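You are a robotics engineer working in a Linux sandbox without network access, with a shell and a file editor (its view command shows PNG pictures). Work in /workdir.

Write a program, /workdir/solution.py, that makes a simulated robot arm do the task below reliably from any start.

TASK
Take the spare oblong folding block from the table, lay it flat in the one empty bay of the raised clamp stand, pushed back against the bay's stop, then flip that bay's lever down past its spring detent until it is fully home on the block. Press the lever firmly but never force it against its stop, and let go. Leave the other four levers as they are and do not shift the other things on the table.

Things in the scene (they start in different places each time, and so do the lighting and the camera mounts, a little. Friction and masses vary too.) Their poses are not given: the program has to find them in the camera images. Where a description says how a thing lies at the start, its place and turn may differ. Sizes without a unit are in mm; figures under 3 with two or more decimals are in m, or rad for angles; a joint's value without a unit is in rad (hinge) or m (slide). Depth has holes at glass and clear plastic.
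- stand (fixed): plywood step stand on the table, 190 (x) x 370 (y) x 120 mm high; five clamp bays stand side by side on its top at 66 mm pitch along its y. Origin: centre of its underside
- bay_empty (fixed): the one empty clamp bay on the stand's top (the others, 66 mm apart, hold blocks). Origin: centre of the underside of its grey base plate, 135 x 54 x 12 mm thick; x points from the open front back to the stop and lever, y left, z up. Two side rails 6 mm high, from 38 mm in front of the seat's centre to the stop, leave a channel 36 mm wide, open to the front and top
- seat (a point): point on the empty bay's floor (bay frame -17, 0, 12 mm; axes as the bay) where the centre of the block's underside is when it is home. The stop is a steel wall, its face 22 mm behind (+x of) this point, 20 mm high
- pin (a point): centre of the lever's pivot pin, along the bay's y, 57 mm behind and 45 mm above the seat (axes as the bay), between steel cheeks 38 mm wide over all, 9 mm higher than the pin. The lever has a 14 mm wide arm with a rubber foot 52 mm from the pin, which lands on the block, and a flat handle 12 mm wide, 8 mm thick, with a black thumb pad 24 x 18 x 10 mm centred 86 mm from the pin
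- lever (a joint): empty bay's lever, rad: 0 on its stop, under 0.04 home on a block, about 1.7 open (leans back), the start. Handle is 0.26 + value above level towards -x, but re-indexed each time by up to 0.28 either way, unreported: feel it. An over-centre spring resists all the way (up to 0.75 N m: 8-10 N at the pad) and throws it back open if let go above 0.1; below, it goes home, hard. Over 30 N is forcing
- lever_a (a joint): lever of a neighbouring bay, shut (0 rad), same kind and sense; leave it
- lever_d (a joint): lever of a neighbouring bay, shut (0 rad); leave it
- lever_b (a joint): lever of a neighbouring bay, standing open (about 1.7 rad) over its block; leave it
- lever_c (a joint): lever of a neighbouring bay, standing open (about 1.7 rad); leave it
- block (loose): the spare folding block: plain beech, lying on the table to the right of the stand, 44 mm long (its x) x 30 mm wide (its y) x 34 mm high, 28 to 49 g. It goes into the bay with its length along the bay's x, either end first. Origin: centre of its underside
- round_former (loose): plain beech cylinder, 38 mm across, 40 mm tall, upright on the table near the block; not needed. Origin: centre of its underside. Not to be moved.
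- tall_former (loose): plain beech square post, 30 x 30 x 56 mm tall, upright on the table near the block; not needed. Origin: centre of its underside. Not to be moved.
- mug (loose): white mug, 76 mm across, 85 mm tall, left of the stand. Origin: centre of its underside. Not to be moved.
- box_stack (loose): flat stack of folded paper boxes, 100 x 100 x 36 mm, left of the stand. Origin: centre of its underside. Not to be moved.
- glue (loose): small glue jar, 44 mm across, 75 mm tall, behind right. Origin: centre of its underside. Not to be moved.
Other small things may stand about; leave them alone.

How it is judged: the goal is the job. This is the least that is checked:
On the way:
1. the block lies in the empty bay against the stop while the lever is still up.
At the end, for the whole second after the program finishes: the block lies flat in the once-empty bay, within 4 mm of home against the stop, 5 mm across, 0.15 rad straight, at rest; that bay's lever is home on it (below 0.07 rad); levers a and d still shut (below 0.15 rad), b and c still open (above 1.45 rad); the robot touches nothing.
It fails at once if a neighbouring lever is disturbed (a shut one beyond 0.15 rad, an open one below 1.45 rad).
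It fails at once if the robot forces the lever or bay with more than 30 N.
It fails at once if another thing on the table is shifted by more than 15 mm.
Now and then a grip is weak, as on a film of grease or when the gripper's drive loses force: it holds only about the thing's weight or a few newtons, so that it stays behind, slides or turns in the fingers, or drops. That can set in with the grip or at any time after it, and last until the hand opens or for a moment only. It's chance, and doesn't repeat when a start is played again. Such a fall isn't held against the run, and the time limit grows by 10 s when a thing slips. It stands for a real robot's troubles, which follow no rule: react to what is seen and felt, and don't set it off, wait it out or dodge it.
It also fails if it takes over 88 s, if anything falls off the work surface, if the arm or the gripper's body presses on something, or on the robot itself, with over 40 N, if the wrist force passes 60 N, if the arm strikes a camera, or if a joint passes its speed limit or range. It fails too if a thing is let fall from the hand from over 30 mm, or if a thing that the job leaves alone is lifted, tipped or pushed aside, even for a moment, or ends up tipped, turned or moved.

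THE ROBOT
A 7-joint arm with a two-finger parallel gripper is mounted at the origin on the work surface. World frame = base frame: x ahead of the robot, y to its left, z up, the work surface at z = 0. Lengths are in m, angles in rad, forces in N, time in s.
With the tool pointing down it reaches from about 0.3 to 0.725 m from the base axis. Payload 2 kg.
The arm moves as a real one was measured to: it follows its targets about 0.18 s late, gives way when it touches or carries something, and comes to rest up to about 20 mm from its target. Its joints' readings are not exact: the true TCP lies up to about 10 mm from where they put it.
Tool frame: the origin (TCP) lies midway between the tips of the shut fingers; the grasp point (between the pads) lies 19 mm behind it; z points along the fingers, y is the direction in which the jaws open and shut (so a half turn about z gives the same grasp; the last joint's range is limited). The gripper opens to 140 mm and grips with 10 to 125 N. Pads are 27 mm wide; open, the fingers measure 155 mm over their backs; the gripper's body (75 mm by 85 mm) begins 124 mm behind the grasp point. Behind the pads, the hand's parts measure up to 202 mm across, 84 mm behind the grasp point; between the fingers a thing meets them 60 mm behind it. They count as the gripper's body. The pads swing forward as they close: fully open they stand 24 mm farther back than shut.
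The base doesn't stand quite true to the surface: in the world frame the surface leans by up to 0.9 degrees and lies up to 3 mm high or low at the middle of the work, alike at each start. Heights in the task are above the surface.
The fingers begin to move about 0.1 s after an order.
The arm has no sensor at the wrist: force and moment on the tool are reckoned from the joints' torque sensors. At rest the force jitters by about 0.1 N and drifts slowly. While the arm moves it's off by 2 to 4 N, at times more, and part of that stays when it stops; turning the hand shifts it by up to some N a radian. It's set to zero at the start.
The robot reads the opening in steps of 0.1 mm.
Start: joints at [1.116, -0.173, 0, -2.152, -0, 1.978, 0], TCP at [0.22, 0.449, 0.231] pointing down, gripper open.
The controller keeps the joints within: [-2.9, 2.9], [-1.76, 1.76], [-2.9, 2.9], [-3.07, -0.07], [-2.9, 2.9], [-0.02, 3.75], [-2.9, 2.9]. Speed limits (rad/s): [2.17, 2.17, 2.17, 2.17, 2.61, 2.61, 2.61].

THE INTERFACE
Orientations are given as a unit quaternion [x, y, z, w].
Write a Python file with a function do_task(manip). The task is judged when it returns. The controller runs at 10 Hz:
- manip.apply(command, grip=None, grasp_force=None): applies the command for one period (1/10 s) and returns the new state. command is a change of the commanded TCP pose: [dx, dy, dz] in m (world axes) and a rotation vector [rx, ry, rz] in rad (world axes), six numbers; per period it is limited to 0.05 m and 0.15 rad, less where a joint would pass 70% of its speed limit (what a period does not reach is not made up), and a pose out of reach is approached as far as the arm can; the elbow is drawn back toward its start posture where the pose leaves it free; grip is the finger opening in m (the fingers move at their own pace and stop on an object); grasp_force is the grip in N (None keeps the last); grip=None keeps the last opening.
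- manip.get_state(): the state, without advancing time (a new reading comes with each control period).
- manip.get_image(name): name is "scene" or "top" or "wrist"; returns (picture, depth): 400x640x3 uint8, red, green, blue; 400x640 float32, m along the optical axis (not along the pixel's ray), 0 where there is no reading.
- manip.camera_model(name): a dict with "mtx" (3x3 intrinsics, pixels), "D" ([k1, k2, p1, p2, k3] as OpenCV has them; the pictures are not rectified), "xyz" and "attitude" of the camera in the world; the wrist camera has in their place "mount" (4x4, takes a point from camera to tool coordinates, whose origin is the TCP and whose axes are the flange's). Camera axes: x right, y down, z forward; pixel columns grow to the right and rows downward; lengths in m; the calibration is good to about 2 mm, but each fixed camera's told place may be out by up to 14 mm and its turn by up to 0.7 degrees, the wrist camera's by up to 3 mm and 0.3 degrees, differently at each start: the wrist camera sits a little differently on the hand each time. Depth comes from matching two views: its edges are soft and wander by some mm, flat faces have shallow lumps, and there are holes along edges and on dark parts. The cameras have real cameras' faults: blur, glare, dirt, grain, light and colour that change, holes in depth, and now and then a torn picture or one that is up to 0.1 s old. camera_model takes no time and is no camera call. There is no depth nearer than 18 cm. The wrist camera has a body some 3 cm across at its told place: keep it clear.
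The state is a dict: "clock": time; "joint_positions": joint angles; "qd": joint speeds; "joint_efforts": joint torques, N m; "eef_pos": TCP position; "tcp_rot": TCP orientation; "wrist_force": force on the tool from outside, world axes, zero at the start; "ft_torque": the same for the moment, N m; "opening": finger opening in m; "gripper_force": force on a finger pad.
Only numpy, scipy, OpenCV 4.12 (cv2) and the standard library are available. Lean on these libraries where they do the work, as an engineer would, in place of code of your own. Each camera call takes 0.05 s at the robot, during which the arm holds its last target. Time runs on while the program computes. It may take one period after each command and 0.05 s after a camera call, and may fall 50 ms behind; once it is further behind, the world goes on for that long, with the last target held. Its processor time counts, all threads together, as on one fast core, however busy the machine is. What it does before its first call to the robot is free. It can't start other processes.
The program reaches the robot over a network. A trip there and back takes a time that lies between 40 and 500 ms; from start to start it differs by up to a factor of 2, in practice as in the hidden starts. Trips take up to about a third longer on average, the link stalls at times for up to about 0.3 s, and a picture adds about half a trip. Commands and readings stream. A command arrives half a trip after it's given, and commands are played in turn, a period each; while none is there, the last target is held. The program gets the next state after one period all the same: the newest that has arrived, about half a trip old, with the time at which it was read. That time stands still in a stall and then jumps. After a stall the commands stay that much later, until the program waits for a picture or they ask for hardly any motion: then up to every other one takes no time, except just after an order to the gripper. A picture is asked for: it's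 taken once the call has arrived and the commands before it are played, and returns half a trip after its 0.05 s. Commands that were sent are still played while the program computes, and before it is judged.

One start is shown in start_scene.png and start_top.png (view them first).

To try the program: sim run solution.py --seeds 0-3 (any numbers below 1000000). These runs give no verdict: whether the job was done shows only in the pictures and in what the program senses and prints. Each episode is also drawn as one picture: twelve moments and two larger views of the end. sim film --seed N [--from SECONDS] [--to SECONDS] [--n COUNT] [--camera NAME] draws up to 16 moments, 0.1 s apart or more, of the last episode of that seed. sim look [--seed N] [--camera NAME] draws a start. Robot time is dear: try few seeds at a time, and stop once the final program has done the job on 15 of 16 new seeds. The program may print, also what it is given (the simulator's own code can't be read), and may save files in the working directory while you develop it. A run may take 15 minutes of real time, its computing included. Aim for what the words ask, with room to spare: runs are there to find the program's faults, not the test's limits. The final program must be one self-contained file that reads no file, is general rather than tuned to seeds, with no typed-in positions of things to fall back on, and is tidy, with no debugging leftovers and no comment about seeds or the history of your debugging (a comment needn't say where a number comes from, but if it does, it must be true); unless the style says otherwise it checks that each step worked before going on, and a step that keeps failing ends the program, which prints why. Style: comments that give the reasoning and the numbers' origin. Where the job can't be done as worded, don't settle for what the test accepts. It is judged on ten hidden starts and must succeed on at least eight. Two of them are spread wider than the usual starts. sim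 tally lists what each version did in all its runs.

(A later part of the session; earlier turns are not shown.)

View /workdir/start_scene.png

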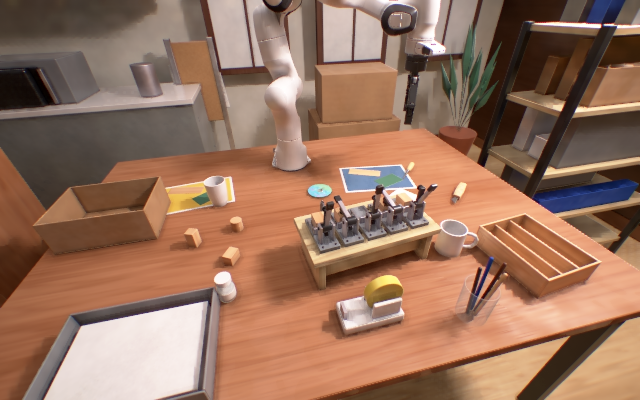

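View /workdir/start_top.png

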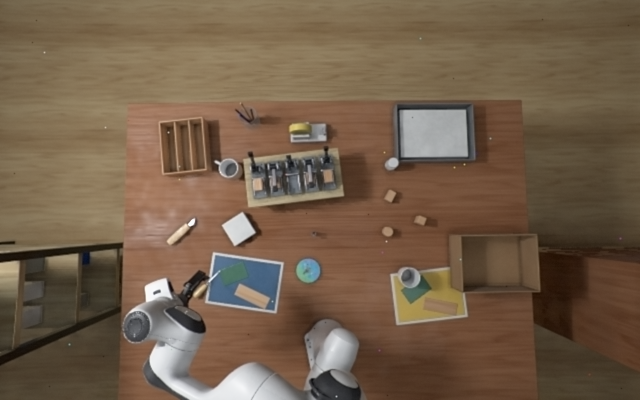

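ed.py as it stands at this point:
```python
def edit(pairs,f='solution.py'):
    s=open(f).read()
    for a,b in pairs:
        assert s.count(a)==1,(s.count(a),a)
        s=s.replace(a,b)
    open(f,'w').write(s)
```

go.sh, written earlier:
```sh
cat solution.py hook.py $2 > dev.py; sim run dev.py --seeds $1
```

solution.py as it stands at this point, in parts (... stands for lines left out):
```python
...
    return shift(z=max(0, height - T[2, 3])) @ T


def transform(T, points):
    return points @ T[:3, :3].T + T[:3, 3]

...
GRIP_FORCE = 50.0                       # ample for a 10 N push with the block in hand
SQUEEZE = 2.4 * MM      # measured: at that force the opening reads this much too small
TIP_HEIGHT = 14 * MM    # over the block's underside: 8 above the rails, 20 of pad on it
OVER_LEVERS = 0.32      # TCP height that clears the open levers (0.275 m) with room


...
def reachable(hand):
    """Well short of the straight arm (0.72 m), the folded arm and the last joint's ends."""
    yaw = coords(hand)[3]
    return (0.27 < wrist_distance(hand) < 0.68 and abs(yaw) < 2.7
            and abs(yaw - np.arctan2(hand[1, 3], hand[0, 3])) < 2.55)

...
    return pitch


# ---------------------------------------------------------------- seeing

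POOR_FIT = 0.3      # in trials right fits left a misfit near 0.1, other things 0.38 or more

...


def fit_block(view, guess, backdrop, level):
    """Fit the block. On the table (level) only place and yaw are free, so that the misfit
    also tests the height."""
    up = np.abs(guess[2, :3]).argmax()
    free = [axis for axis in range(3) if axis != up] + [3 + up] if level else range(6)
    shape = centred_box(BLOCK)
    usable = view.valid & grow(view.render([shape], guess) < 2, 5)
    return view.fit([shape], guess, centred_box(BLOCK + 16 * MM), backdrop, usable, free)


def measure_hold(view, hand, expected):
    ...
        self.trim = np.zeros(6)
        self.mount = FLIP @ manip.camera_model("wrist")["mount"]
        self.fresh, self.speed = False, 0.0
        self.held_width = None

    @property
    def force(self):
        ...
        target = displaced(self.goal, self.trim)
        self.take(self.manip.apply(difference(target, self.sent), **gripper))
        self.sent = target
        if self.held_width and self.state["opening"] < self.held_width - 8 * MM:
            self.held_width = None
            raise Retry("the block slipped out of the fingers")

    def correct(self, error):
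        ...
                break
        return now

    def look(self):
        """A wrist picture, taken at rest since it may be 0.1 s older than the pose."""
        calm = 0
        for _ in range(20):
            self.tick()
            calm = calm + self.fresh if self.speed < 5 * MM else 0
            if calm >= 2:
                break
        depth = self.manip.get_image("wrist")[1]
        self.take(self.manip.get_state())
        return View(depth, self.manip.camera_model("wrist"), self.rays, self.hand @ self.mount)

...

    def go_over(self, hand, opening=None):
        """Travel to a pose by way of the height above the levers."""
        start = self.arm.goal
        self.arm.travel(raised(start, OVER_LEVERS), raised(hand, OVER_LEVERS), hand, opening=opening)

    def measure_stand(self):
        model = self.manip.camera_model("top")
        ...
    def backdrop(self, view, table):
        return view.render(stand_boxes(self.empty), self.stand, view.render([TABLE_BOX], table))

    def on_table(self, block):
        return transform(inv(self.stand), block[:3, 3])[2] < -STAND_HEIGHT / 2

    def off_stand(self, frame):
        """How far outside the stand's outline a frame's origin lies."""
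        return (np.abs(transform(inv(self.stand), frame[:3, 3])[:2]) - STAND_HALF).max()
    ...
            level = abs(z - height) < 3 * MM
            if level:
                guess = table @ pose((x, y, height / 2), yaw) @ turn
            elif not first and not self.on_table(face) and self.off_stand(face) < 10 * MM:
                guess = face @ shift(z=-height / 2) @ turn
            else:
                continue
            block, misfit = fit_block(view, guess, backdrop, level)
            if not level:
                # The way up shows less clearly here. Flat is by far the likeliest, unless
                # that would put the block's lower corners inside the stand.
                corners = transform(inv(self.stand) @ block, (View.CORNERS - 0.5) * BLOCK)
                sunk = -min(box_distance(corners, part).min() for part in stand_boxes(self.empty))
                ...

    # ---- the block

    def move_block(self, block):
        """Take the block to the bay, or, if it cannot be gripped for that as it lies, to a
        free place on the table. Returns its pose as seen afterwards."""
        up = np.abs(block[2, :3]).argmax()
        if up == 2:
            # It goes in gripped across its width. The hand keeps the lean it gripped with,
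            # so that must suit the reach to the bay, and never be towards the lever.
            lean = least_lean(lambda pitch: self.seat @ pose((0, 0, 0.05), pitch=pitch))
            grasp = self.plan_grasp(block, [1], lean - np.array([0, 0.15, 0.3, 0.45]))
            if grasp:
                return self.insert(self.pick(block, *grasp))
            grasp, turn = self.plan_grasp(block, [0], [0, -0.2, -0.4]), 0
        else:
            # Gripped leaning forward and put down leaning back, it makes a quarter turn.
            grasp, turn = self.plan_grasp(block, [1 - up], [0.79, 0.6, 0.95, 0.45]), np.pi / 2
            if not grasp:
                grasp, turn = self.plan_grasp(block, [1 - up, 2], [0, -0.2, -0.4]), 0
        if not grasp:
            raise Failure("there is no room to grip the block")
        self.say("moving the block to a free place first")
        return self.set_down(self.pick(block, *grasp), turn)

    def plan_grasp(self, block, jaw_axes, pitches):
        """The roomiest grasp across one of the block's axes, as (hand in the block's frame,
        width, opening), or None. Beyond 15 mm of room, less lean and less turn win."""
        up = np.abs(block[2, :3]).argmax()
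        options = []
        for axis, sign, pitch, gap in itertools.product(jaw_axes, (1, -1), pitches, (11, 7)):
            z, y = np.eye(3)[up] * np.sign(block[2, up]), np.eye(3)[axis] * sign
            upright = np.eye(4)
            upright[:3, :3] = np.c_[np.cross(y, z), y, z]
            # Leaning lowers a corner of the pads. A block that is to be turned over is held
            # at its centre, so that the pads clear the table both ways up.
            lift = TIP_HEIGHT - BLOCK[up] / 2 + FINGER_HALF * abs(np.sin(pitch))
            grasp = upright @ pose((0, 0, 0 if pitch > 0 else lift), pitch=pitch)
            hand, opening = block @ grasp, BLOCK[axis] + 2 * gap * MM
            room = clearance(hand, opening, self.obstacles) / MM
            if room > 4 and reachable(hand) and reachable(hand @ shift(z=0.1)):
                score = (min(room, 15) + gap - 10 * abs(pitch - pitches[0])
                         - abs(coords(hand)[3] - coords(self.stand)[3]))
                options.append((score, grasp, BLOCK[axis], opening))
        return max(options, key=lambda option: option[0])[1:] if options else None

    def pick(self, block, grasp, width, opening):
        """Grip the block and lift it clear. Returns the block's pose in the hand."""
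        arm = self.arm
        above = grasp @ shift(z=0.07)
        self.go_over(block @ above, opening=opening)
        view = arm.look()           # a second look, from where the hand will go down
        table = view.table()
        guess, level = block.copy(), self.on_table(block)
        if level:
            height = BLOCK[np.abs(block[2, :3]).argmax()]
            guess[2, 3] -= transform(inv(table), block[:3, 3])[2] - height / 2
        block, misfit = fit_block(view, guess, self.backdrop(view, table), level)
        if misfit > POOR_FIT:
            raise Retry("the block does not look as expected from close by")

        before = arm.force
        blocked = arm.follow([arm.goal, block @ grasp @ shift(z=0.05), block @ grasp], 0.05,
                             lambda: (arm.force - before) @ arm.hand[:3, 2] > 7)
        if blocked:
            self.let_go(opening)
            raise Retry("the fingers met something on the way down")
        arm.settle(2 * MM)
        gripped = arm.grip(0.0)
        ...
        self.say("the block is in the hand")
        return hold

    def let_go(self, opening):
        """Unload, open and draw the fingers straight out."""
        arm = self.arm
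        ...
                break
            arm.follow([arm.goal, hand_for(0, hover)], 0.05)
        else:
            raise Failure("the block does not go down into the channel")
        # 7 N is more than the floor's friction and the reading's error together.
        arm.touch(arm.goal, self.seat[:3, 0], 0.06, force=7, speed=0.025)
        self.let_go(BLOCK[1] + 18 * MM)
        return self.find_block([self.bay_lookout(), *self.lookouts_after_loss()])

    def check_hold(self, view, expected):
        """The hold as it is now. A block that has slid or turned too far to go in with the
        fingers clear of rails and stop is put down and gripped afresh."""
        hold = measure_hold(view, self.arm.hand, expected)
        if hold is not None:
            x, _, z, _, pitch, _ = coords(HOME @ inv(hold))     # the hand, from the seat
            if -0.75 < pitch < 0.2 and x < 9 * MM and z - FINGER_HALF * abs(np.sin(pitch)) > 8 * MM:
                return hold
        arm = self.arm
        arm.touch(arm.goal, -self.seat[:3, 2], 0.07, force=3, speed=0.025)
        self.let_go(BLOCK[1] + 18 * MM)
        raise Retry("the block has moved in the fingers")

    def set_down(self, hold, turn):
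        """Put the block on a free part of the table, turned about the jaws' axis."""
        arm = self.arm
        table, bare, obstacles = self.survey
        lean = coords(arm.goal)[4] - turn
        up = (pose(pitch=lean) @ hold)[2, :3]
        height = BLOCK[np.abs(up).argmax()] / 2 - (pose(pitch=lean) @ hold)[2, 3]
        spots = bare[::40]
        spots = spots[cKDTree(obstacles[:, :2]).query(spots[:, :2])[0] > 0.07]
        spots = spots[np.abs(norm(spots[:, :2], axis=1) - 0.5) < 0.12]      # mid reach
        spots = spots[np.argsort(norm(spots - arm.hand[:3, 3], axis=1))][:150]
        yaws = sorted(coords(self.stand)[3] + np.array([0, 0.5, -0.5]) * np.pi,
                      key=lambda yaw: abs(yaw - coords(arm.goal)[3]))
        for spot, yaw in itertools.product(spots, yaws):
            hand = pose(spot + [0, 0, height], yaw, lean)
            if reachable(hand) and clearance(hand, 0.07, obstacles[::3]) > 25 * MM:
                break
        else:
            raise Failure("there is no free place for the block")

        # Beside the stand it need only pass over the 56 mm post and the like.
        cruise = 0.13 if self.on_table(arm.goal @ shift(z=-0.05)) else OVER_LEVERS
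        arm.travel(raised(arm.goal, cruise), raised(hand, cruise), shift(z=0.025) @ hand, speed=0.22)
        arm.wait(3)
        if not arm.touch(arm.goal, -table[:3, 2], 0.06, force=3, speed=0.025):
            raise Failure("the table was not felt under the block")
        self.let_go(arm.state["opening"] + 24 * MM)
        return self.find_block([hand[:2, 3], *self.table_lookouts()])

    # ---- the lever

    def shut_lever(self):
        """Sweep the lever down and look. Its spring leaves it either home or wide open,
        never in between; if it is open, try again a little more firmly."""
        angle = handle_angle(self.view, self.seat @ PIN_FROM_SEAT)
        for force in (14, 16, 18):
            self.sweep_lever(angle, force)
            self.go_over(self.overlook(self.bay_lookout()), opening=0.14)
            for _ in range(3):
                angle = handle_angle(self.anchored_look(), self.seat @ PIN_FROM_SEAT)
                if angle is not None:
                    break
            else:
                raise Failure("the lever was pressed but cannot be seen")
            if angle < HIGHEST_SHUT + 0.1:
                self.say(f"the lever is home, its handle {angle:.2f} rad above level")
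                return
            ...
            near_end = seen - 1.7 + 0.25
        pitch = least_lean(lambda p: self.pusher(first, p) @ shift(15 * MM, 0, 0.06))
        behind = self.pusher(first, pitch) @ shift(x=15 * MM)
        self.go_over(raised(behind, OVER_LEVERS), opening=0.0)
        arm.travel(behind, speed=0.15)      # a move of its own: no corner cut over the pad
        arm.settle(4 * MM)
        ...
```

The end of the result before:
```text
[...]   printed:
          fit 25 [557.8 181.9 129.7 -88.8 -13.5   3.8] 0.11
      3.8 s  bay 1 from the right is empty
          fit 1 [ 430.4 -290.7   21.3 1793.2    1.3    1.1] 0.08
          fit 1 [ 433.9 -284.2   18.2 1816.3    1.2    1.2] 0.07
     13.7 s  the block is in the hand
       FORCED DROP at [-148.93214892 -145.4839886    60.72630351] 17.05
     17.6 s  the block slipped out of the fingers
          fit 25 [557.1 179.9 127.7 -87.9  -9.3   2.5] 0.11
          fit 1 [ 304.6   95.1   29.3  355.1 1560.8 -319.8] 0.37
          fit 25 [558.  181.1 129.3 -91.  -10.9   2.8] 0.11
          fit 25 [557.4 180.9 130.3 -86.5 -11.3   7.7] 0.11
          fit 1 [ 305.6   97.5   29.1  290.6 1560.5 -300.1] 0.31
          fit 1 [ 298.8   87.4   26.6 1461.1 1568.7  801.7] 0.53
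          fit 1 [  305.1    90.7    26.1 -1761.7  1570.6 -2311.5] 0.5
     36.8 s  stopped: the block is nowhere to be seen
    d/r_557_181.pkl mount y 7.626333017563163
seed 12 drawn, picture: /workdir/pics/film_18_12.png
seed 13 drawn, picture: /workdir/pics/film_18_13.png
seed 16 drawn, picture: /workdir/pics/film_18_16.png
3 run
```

```bash
cd /workdir; cat > v7.py <<'E'
import pickle,sys
from solution import *
r=pickle.load(open(sys.argv[1],'rb'));rays=pixel_rays(r['model']);ims=[]
for i in map(int,sys.argv[2:]):
    d,cam,hand,s=r['views'][i];v=View(d,r['model'],rays,cam);z=v.points(v.table())[...,2]
    h=cv2.applyColorMap(np.clip((z+.01)/.07*255,0,255).astype(np.uint8),cv2.COLORMAP_TURBO);h[~v.valid]=0;ims.append(h)
cv2.imwrite('a.png',np.vstack([np.hstack(ims[i:i+2]) for i in range(0,len(ims),2)]))
E
python3 v7.py d/r_557_181.pkl 3 4 5 6
```

View /workdir/a.png

View /workdir/pics/film_18_13.png

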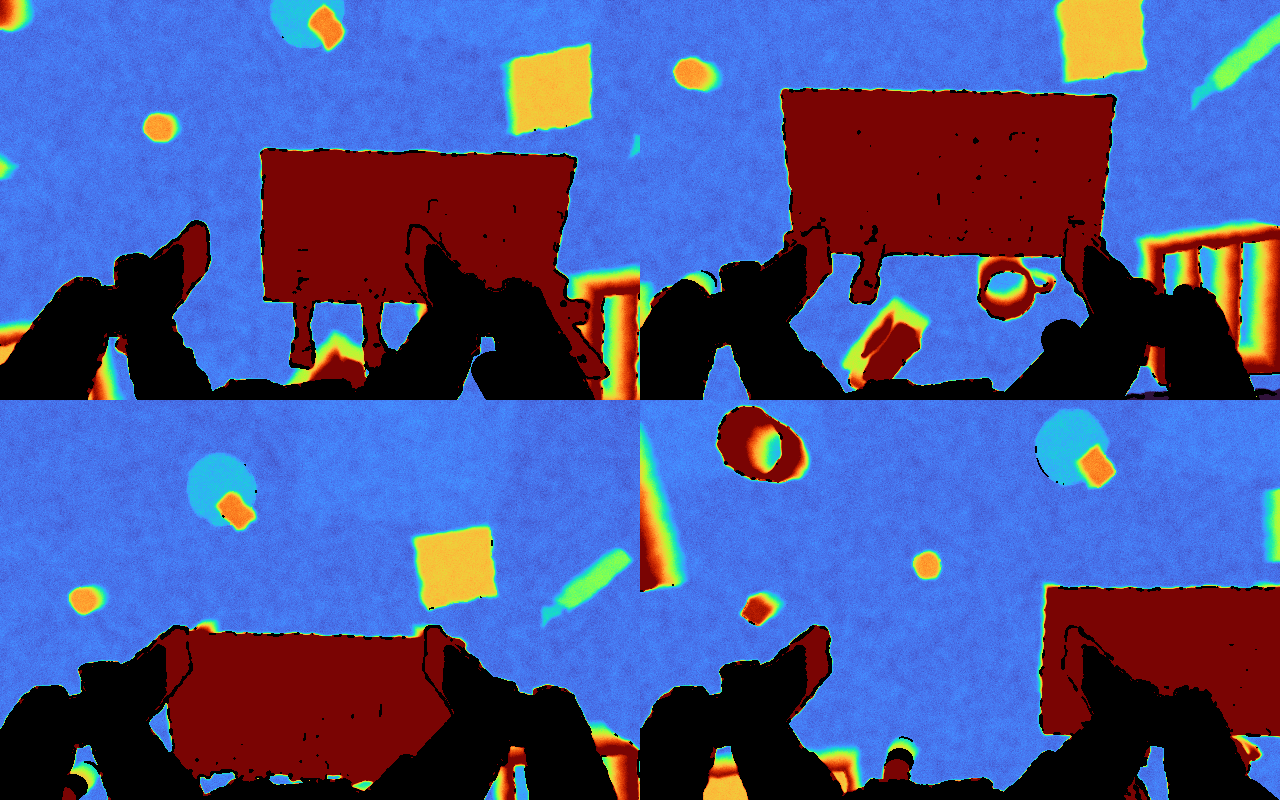

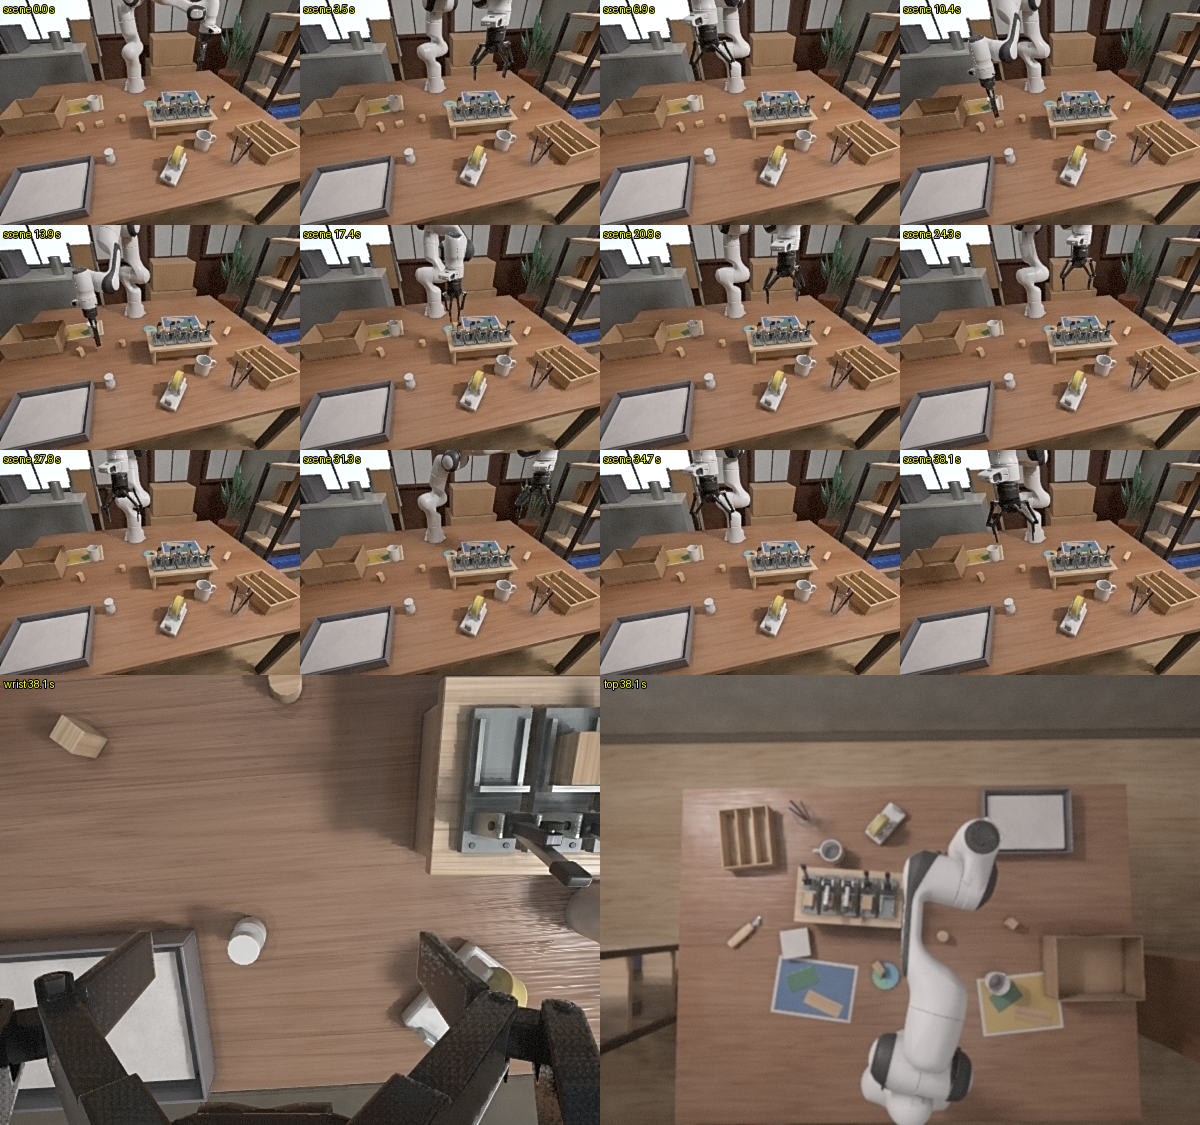

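```bash
cd /workdir; python3 - <<'E'
from ed import edit
edit([
("""    \"\"\"Fit the block. On the table (level) only place and yaw are free, so that the misfit
    also tests the height.\"\"\"
    up = np.abs(guess[2, :3]).argmax()
    free = [axis for axis in range(3) if axis != up] + [3 + up] if level else range(6)
    shape = centred_box(BLOCK)
    usable = view.valid & grow(view.render([shape], guess) < 2, 5)
    return view.fit([shape], guess, centred_box(BLOCK + 16 * MM), backdrop, usable, free)
""","""    \"\"\"Fit the block. Level on the table only place and yaw are free, so that the misfit
    also tests the height. Otherwise all is free, and what it rests on is left out.\"\"\"
    up = up_axis(guess)
    shape, bounds = centred_box(BLOCK), centred_box(BLOCK + 16 * MM)
    free = [axis for axis in range(3) if axis != up] + [3 + up]
    if not level:
        free = range(6)
        bounds[int(guess[2, up] < 0), up] += 14 * MM * np.sign(guess[2, up])
    fingers = view.valid & (view.depth < 0.25)
    usable = view.valid & grow(view.render([shape], guess) < 2, 5) & ~grow(fingers, 3)
    return view.fit([shape], guess, bounds, backdrop, usable, free)
"""),
("""def transform(T, points):""","""def up_axis(T):
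    \"\"\"Which of a frame's axes is nearest to the vertical.\"\"\"
    return int(np.abs(T[2, :3]).argmax())


def transform(T, points):"""),
("0.27 < wrist_distance(hand) < 0.68","0.23 < wrist_distance(hand) < 0.68"),
("""\"\"\"Well short of the straight arm (0.72 m), the folded arm and the last joint's ends.\"\"\"""",
 """\"\"\"Short of the straight arm (0.72 m), the folded arm (0.2 m) and the last joint's ends.\"\"\""""),
("""# ---------------------------------------------------------------- seeing
""","""def overhead(hand):
    \"\"\"The pose above the levers from which to come down to this one. A strong lean can be
    out of reach up there; it is then taken on the way down.\"\"\"
    high = raised(hand, OVER_LEVERS)
    if 0.25 < wrist_distance(high) < 0.69:
        return high
    xyz, yaw = high[:3, 3], coords(high)[3]
    return pose(xyz, yaw, least_lean(lambda pitch: pose(xyz, yaw, pitch)))


def plan_grasp(block, obstacles, jaw_axes, pitches, to_turn=False):
    \"\"\"The roomiest grasp across one of the block's axes, as (hand in the block's frame,
    opening), or None. Beyond 15 mm of room, the first pitch and less yaw win.\"\"\"
    up = up_axis(block)
    obstacles = obstacles[norm(obstacles[:, :2] - block[:2, 3], axis=1) < 0.4]
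    options = []
    for axis, sign, pitch, gap in itertools.product(jaw_axes, (1, -1), pitches, (11, 7)):
        z, y = np.eye(3)[up] * np.sign(block[2, up]), np.eye(3)[axis] * sign
        upright = np.eye(4)
        upright[:3, :3] = np.c_[np.cross(y, z), y, z]
        # Leaning lowers a corner of the pads. A block that is to be turned over is held
        # at its centre, so that the pads clear the table both ways up.
        lift = 0 if to_turn else TIP_HEIGHT - BLOCK[up] / 2 + FINGER_HALF * abs(np.sin(pitch))
        grasp = upright @ pose((0, 0, lift), pitch=pitch)
        hand, opening = block @ grasp, BLOCK[axis] + 2 * gap * MM
        if reachable(hand) and reachable(hand @ shift(z=APPROACH)):
            room = clearance(hand, opening, obstacles) / MM
            if room > 4:
                score = min(room, 15) + gap - 10 * abs(pitch - pitches[0]) - abs(coords(hand)[3])
                options.append((score, grasp, opening))
    return max(options, key=lambda option: option[0])[1:] if options else None


# ---------------------------------------------------------------- seeing
"""),
("""OVER_LEVERS =""","""APPROACH = 0.07         # the last stretch to a grasp, along the fingers
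OVER_LEVERS ="""),
("""        start = self.arm.goal
        self.arm.travel(raised(start, OVER_LEVERS), raised(hand, OVER_LEVERS), hand, opening=opening)
""","""        self.arm.travel(overhead(self.arm.goal), overhead(hand), hand, opening=opening)
"""),
("self.go_over(raised(behind, OVER_LEVERS), opening=0.0)","self.go_over(overhead(behind), opening=0.0)"),
("        self.held_width = None\n\n    @property","        self.holding = False\n\n    @property"),
("""        if self.held_width and self.state["opening"] < self.held_width - 8 * MM:
            self.held_width = None
""","""        if self.holding and self.state["opening"] < BLOCK.min() - 8 * MM:
            self.holding = False
"""),
("        self.held_width = None\n        self.tick(grip","        self.holding = False\n        self.tick(grip"),
("""        calm = 0
        for _ in range(20):
            self.tick()
            calm = calm + self.fresh if self.speed < 5 * MM else 0
            if calm >= 2:
                break
""","""        self.rest()
        missed = difference(self.sent, self.hand)
        if norm(missed[:3]) > 22 * MM or norm(missed[3:]) > 0.08:
            # More than friction explains: the controller has cut a command short, and it
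            # does not make that up. Take the hand's pose as the target that it holds.
            aim, self.goal, self.sent = self.goal, self.hand, self.hand
            self.travel(aim)
            self.rest()
"""),
("""    def look(self):""","""    def rest(self):
        calm = 0
        for _ in range(20):
            self.tick()
            calm = calm + self.fresh if self.speed < 5 * MM else 0
            if calm >= 2:
                break

    def look(self):"""),
("""    def on_table(self, block):
        return transform(inv(self.stand), block[:3, 3])[2] < -STAND_HEIGHT / 2

""",""),
("""            elif not first and not self.on_table(face) and self.off_stand(face) < 10 * MM:""",
"""            elif not first and (self.off_stand(face) < 10 * MM or height < z < height + 15 * MM):
                # After a fall it may lie on the stand, or on something flat."""),
("""                # The way up shows less clearly here. Flat is by far the likeliest, unless
""","""                # The way up shows less clearly there. Flat is by far the likeliest, unless
"""),
])
s=open('solution.py').read()
a=s.index("    def move_block(self, block):");b=s.index("    def let_go(")
s=s[:a]+'''    def move_block(self, block):
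        """Take the block to the bay, or, if it cannot be gripped for that as it lies, to a
        free place on the table. Returns its pose as seen afterwards."""
        useful = self.useful_grasp(block, self.obstacles)
        across = [axis for axis in range(3) if axis != up_axis(block)]
        grasp = useful or plan_grasp(block, self.obstacles, across, [0, -0.25, 0.25, -0.5, 0.5])
        if not grasp:
            raise Failure("there is no room to grip the block")
        hold, width = self.pick(block, *grasp)
        flat = up_axis(block) == 2
        if useful and flat and abs(width - BLOCK[1]) < 2 * MM:
            return self.insert(hold)
        self.say("moving the block to a free place first")
        lean = coords(self.arm.goal)[4]
        return self.set_down(hold, lean - np.sign(lean) * np.pi / 2 if useful and not flat else lean)

    def useful_grasp(self, block, obstacles):
        """A grasp with which to lay a flat block in the bay, or to turn a tumbled one flat."""
        up = up_axis(block)
        if up == 2:
            # It goes in gripped across its width. The hand keeps the lean it gripped with,
            # so that must suit the reach to the bay, and never be towards the lever.
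            lean = least_lean(lambda pitch: self.seat @ pose((0, 0, 0.05), pitch=pitch))
            return plan_grasp(block, obstacles, [1], lean - np.array([0, 0.15, 0.3, 0.45]))
        # Gripped leaning one way and put down leaning the other, it makes a quarter turn.
        return plan_grasp(block, obstacles, [1 - up], [0.79, 0.62, 0.95, -0.79, -0.62], to_turn=True)

    def pick(self, block, grasp, opening):
        """Grip the block and lift it clear. Returns its pose in the hand and the width felt."""
        arm = self.arm
        self.go_over(block @ grasp @ shift(z=APPROACH), opening=opening)
        # A second look, from close by: the first was off by up to 10 mm in trials.
        view = arm.look()
        table = view.table()
        height = transform(inv(table), block[:3, 3])[2] - BLOCK[up_axis(block)] / 2
        level = abs(height) < 6 * MM and abs(block[2, up_axis(block)]) > np.cos(0.05)
        block, misfit = fit_block(view, shift(z=-height * level) @ block,
                                  self.backdrop(view, table), level)
        if misfit > 1.5 * POOR_FIT:
            raise Retry("the block does not look as expected from close by")

        before = arm.force
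        if arm.follow([arm.goal, block @ grasp @ shift(z=0.05), block @ grasp], 0.05,
                      lambda: (arm.force - before) @ arm.hand[:3, 2] > 7):
            self.let_go(opening)
            raise Retry("the fingers met something on the way down")
        arm.settle(2 * MM)
        hold = inv(arm.hand) @ block
        for _ in range(2):      # a weak grip is worth one more try on the spot
            width = arm.grip(0.0) + SQUEEZE
            force = arm.state["gripper_force"]
            if force > GRIP_FORCE / 2 and np.abs(BLOCK - width).min() < 2 * MM:
                break
            self.say(f"a bad grip: {width / MM:.1f} mm wide with {force:.0f} N")
            arm.grip(opening)
        else:
            self.let_go(opening)
            raise Retry("the block could not be gripped")
        arm.holding = True
        arm.follow([arm.goal, shift(z=0.05) @ arm.goal], 0.08)
        self.say("the block is in the hand")
        return hold, width

'''+s[b:]
a=s.index("    def check_hold(");b=s.index("    # ---- the lever")
s=s[:a]+'''    def check_hold(self, view, expected):
        """The hold as it is now. A block that has slid or turned too far to go in with the
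        fingers clear of rails and stop is put down and gripped afresh."""
        arm = self.arm
        hold = measure_hold(view, arm.hand, expected)
        if hold is None:            # a poor picture: touch and the last look will tell
            return expected
        x, _, z, _, pitch, _ = coords(HOME @ inv(hold))     # the hand, from the seat
        turned = abs(coords(hold)[4] - coords(expected)[4])
        if (turned < 0.35 and pitch < 0.2 and x < 9 * MM
                and z - FINGER_HALF * abs(np.sin(pitch)) > 8 * MM):
            return hold
        self.abandon("the block has moved in the fingers")

    def abandon(self, reason):
        """Put the block down on the bay, never drop it, and start over with it."""
        self.arm.touch(self.arm.goal, -self.seat[:3, 2], 0.06, force=3, speed=0.02)
        self.let_go(BLOCK[1] + 18 * MM)
        raise Retry(reason)

    def free_place(self, hold, lean):
        """The nearest hand pose that puts the block on bare table, with room for the hand
        now and for a useful grasp afterwards."""
        _, bare, obstacles = self.survey
        obstacles = obstacles[::3]
        lying = pose(pitch=lean) @ hold
        height = BLOCK[up_axis(lying)] / 2 - lying[2, 3]
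        spots = bare[np.unique(np.round(bare[:, :2] / 0.04), axis=0, return_index=True)[1]]
        spots = spots[cKDTree(obstacles[:, :2]).query(spots[:, :2])[0] > 0.07]
        spots = spots[np.abs(norm(spots[:, :2], axis=1) - 0.5) < 0.12]      # mid reach
        spots = spots[np.argsort(norm(spots - self.arm.hand[:3, 3], axis=1))]
        yaws = sorted(np.arange(-2, 3) * np.pi / 4,
                      key=lambda yaw: abs(yaw - coords(self.arm.goal)[3]))
        for spot, yaw in itertools.product(spots, yaws):
            hand = pose(spot + [0, 0, height], yaw, lean)
            if (reachable(hand) and clearance(hand, 0.07, obstacles) > 25 * MM
                    and self.useful_grasp(hand @ hold, obstacles)):
                return hand
        raise Failure("there is no free place for the block")

    def set_down(self, hold, lean):
        """Put the block on a free part of the table, with the hand at this lean."""
        arm = self.arm
        hand = self.free_place(hold, lean)
        # Stay low, but above the 56 mm post, unless something taller is in the way.
        route = [raised(arm.goal, 0.12), raised(hand, 0.12)]
        obstacles = np.r_[self.survey[2], self.obstacles][::3]
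        if any(clearance(from_coords(c) @ shift(z=-0.02), 0.07, obstacles) < 20 * MM
               for c in np.linspace(*map(coords, route), 10)):
            route = [overhead(arm.goal), overhead(hand)]
        arm.travel(*route, shift(z=0.025) @ hand, speed=0.22)
        arm.rest()
        if not arm.touch(arm.goal, np.array([0, 0, -1.0]), 0.06, force=3, speed=0.022):
            raise Failure("the table was not felt under the block")
        self.let_go(arm.state["opening"] + 24 * MM)
        return self.find_block([hand[:2, 3], *self.table_lookouts()])

'''+s[b:]
s=s.replace("""            raise Failure("the block does not go down into the channel")""","""            self.abandon("the block does not go down into the channel")""")
open('solution.py','w').write(s)
E
sed -i 's/self.held_width/self.holding/' drop.py dropA.py; bash go.sh 12,13,14 dropA.py
```

```text
seed 12: ran (87.62 s, 1.4 s of it while the program computed)
  peaks (forces smoothed over 0.04 s; joint_speed as a share of its limit): {'wrist_N': 14.63, 'joint_speed': 0.69}
  printed:
          fit 25 [ 584.5  -30.2  124.3 -116.5  -12.2   -3.5] 0.1
      4.2 s  bay 3 from the right is empty
          fit 1 [ 383.  -363.2   15.3 2282.1    0.7    5.6] 0.08
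          fit 1 [ 386.5 -359.5   15.5 2225.     1.     5.5] 0.07
     13.4 s  the block is in the hand
       FORCED DROP at [-154.5553788  -143.8388075    56.15894398] 15.9
     16.5 s  the block slipped out of the fingers
          fit 25 [ 584.2  -31.3  123.1 -114.2   -7.3   -2.1] 0.12
          fit 1 [ 335.9  -24.7   23.4 -490.3 1561.7 -549.5] 0.08
     18.6 s  the block lies (-230.7, -23.1, -126.9) mm from home
          fit 1 [ 336.5  -25.7   24.9 -490.3 1561.7 -635.2] 0.07
     26.7 s  the block is in the hand
     26.7 s  moving the block to a free place first
          fit 1 [395.3 -48.3  19.3 852.1  -0.2  -4. ] 0.08
          fit 1 [ 396.3  -49.2   19.3  837.4   -4.8 1976.7] 0.44
     39.7 s  the block lies (-169.0, -39.6, -131.8) mm from home
          fit 1 [397.6 -41.8  19.7 843.2  -0.3  -4. ] 0.08
     46.3 s  a bad grip: 31.6 mm wide with 18 N
     47.4 s  a bad grip: 31.4 mm wide with 21 N
     49.1 s  the block could not be gripped
          fit 25 [ 584.5  -31.9  123.7 -113.   -11.3   -2.6] 0.11
          fit 1 [398.4 -47.1  19.5 824.2  -0.9  -5.8] 0.1
          fit 1 [ 398.9  -47.5   20.6  829.2   31.7 1724.8] 0.31
     52.1 s  the block lies (-166.1, -38.1, -131.6) mm from home
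          fit 1 [400.  -42.4  19.7 873.1  -0.6  -5.9] 0.08
     59.3 s  the block is in the hand
          hold [0.6 0.  3.7 0.  1.3 0. ] [ 2.4  0.   4.1  0.  -9.4  0. ]
          fit 25 [ 584.7  -26.3  124.9 -107.9  -16.2   -3. ] 0.11
     66.2 s  touched down 0.3 mm above the floor
          fit 25 [ 584.3  -30.6  124.  -116.3  -11.8   -5.4] 0.11
          fit 1 [ 565.2  -25.4  153.8 3083.4   15.9  -26.1] 0.08
          fit 1 [ 565.3  -25.8  155.5 3090.7   15.1 1566.2] 0.18
          fit 1 [ 561.2  -25.4  148.9 2355.5 1553.  -704.7] 0.18
     71.8 s  the block lies (-0.9, -1.3, 0.1) mm from home
     83.2 s  pressed with 14 N at 0.49 rad
          fit 25 [ 584.3  -30.6  124.  -115.5  -12.    -5.1] 0.1
     86.2 s  the lever is home, its handle 0.54 rad above level
     86.2 s  done
    d/r_584_-26.pkl mount y 9.926857383343359
seed 13: ran (85.0 s, 1.24 s of it while the program computed)
  peaks (forces smoothed over 0.04 s; joint_speed as a share of its limit): {'wrist_N': 14.71, 'joint_speed': 0.64}
  printed:
          fit 25 [557.6 182.  129.7 -88.7 -13.4   3.7] 0.11
      3.7 s  bay 1 from the right is empty
          fit 1 [ 431.2 -289.4   21.2 1750.     0.7    0.8] 0.08
          fit 1 [ 436.1 -283.2   18.6 1826.1    0.6    0.9] 0.06
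     14.7 s  the block is in the hand
       FORCED DROP at [-145.85210548 -146.27841006   61.92436245] 18.0667
     18.7 s  the block slipped out of the fingers
          fit 25 [557.6 180.3 127.9 -86.5 -10.1   3. ] 0.1
          fit 1 [  298.1    -4.2    28.8   365.9  1560.8 -1124. ] 0.13
     21.1 s  the block lies (-225.2, -76.8, -125.8) mm from home
          fit 1 [  292.8    -2.9    24.    365.9  1560.8 -1130.9] 0.07
     28.8 s  the block is in the hand
     28.8 s  moving the block to a free place first
          fit 25 [554.9 179.  126.  -84.1  -2.5   3.3] 0.12
          fit 1 [ 384.1  -45.4   24.6 1558.2   -3.5   -9.3] 0.09
          fit 1 [ 384.9  -45.4   25.6 1571.8   15.1 1760.4] 0.27
          fit 1 [ 582.9  179.4  177.2 2026.8  206.  1277.2] 0.56
     43.2 s  the block lies (-135.9, -110.2, -131.1) mm from home
          fit 1 [ 385.3  -45.3   21.2 1548.1   -3.6   -9.2] 0.09
     52.9 s  the block is in the hand
          hold [ 0.   0.   4.9  0.  -0.3  0. ] [ 3.   0.   2.6  0.  -2.5  0. ]
          fit 25 [557.  183.5 127.7 -80.9 -12.1   3.5] 0.11
     63.9 s  touched down -0.4 mm above the floor
          fit 25 [557.7 180.  127.4 -89.1  -7.2   1.3] 0.11
          fit 1 [ 527.5   52.8  156.1 3068.6    9.9  -40.9] 0.09
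          fit 1 [ 527.5   51.8  157.7 3131.5   -1.4 1511.4] 0.29
          fit 1 [  523.7    53.4   151.3  1398.5  1515.9 -1676.9] 0.17
     69.8 s  the block lies (-0.4, -0.5, 0.1) mm from home
     80.5 s  pressed with 15 N at 0.21 rad
          fit 25 [557.8 180.3 127.5 -89.3  -7.7   1.1] 0.11
     83.6 s  the lever is home, its handle 0.28 rad above level
     83.6 s  done
    d/r_556_183.pkl mount y 7.793930102800666
seed 14: ran (19.72 s, 0.95 s of it while the program computed)
  peaks (forces smoothed over 0.04 s; joint_speed as a share of its limit): {'wrist_N': 5.86, 'joint_speed': 0.34}
  printed:
          fit 25 [473.4 -45.9 124.5  92.2 -11.6  -4.1] 0.11
      4.0 s  bay 5 from the right is empty
          fit 1 [ 464.1 -376.    17.3  244.9    6.4   -3.7] 0.09
          fit 1 [ 468.  -370.2   16.2  271.9    6.5   -3.5] 0.07
     13.0 s  the block is in the hand
       FORCED DROP at [-146.06546889 -141.84232191   57.28437215] 15.475
     16.1 s  the block slipped out of the fingers
          fit 25 [471.  -46.6 122.7  88.6  -3.4  -1.6] 0.11
          fit 1 [ 351.1  -10.3   18.7 3098.4    8.4 1573.6] 0.07
     18.1 s  the block lies (-101.7, -84.9, -133.2) mm from home
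     18.1 s  stopped: there is no room to grip the block
    d/r_473_-45.pkl mount y 8.895576652059116
seed 12 drawn, picture: /workdir/pics/film_21_12.png
seed 13 drawn, picture: /workdir/pics/film_21_13.png
seed 14 drawn, picture: /workdir/pics/film_21_14.png
3 run
```

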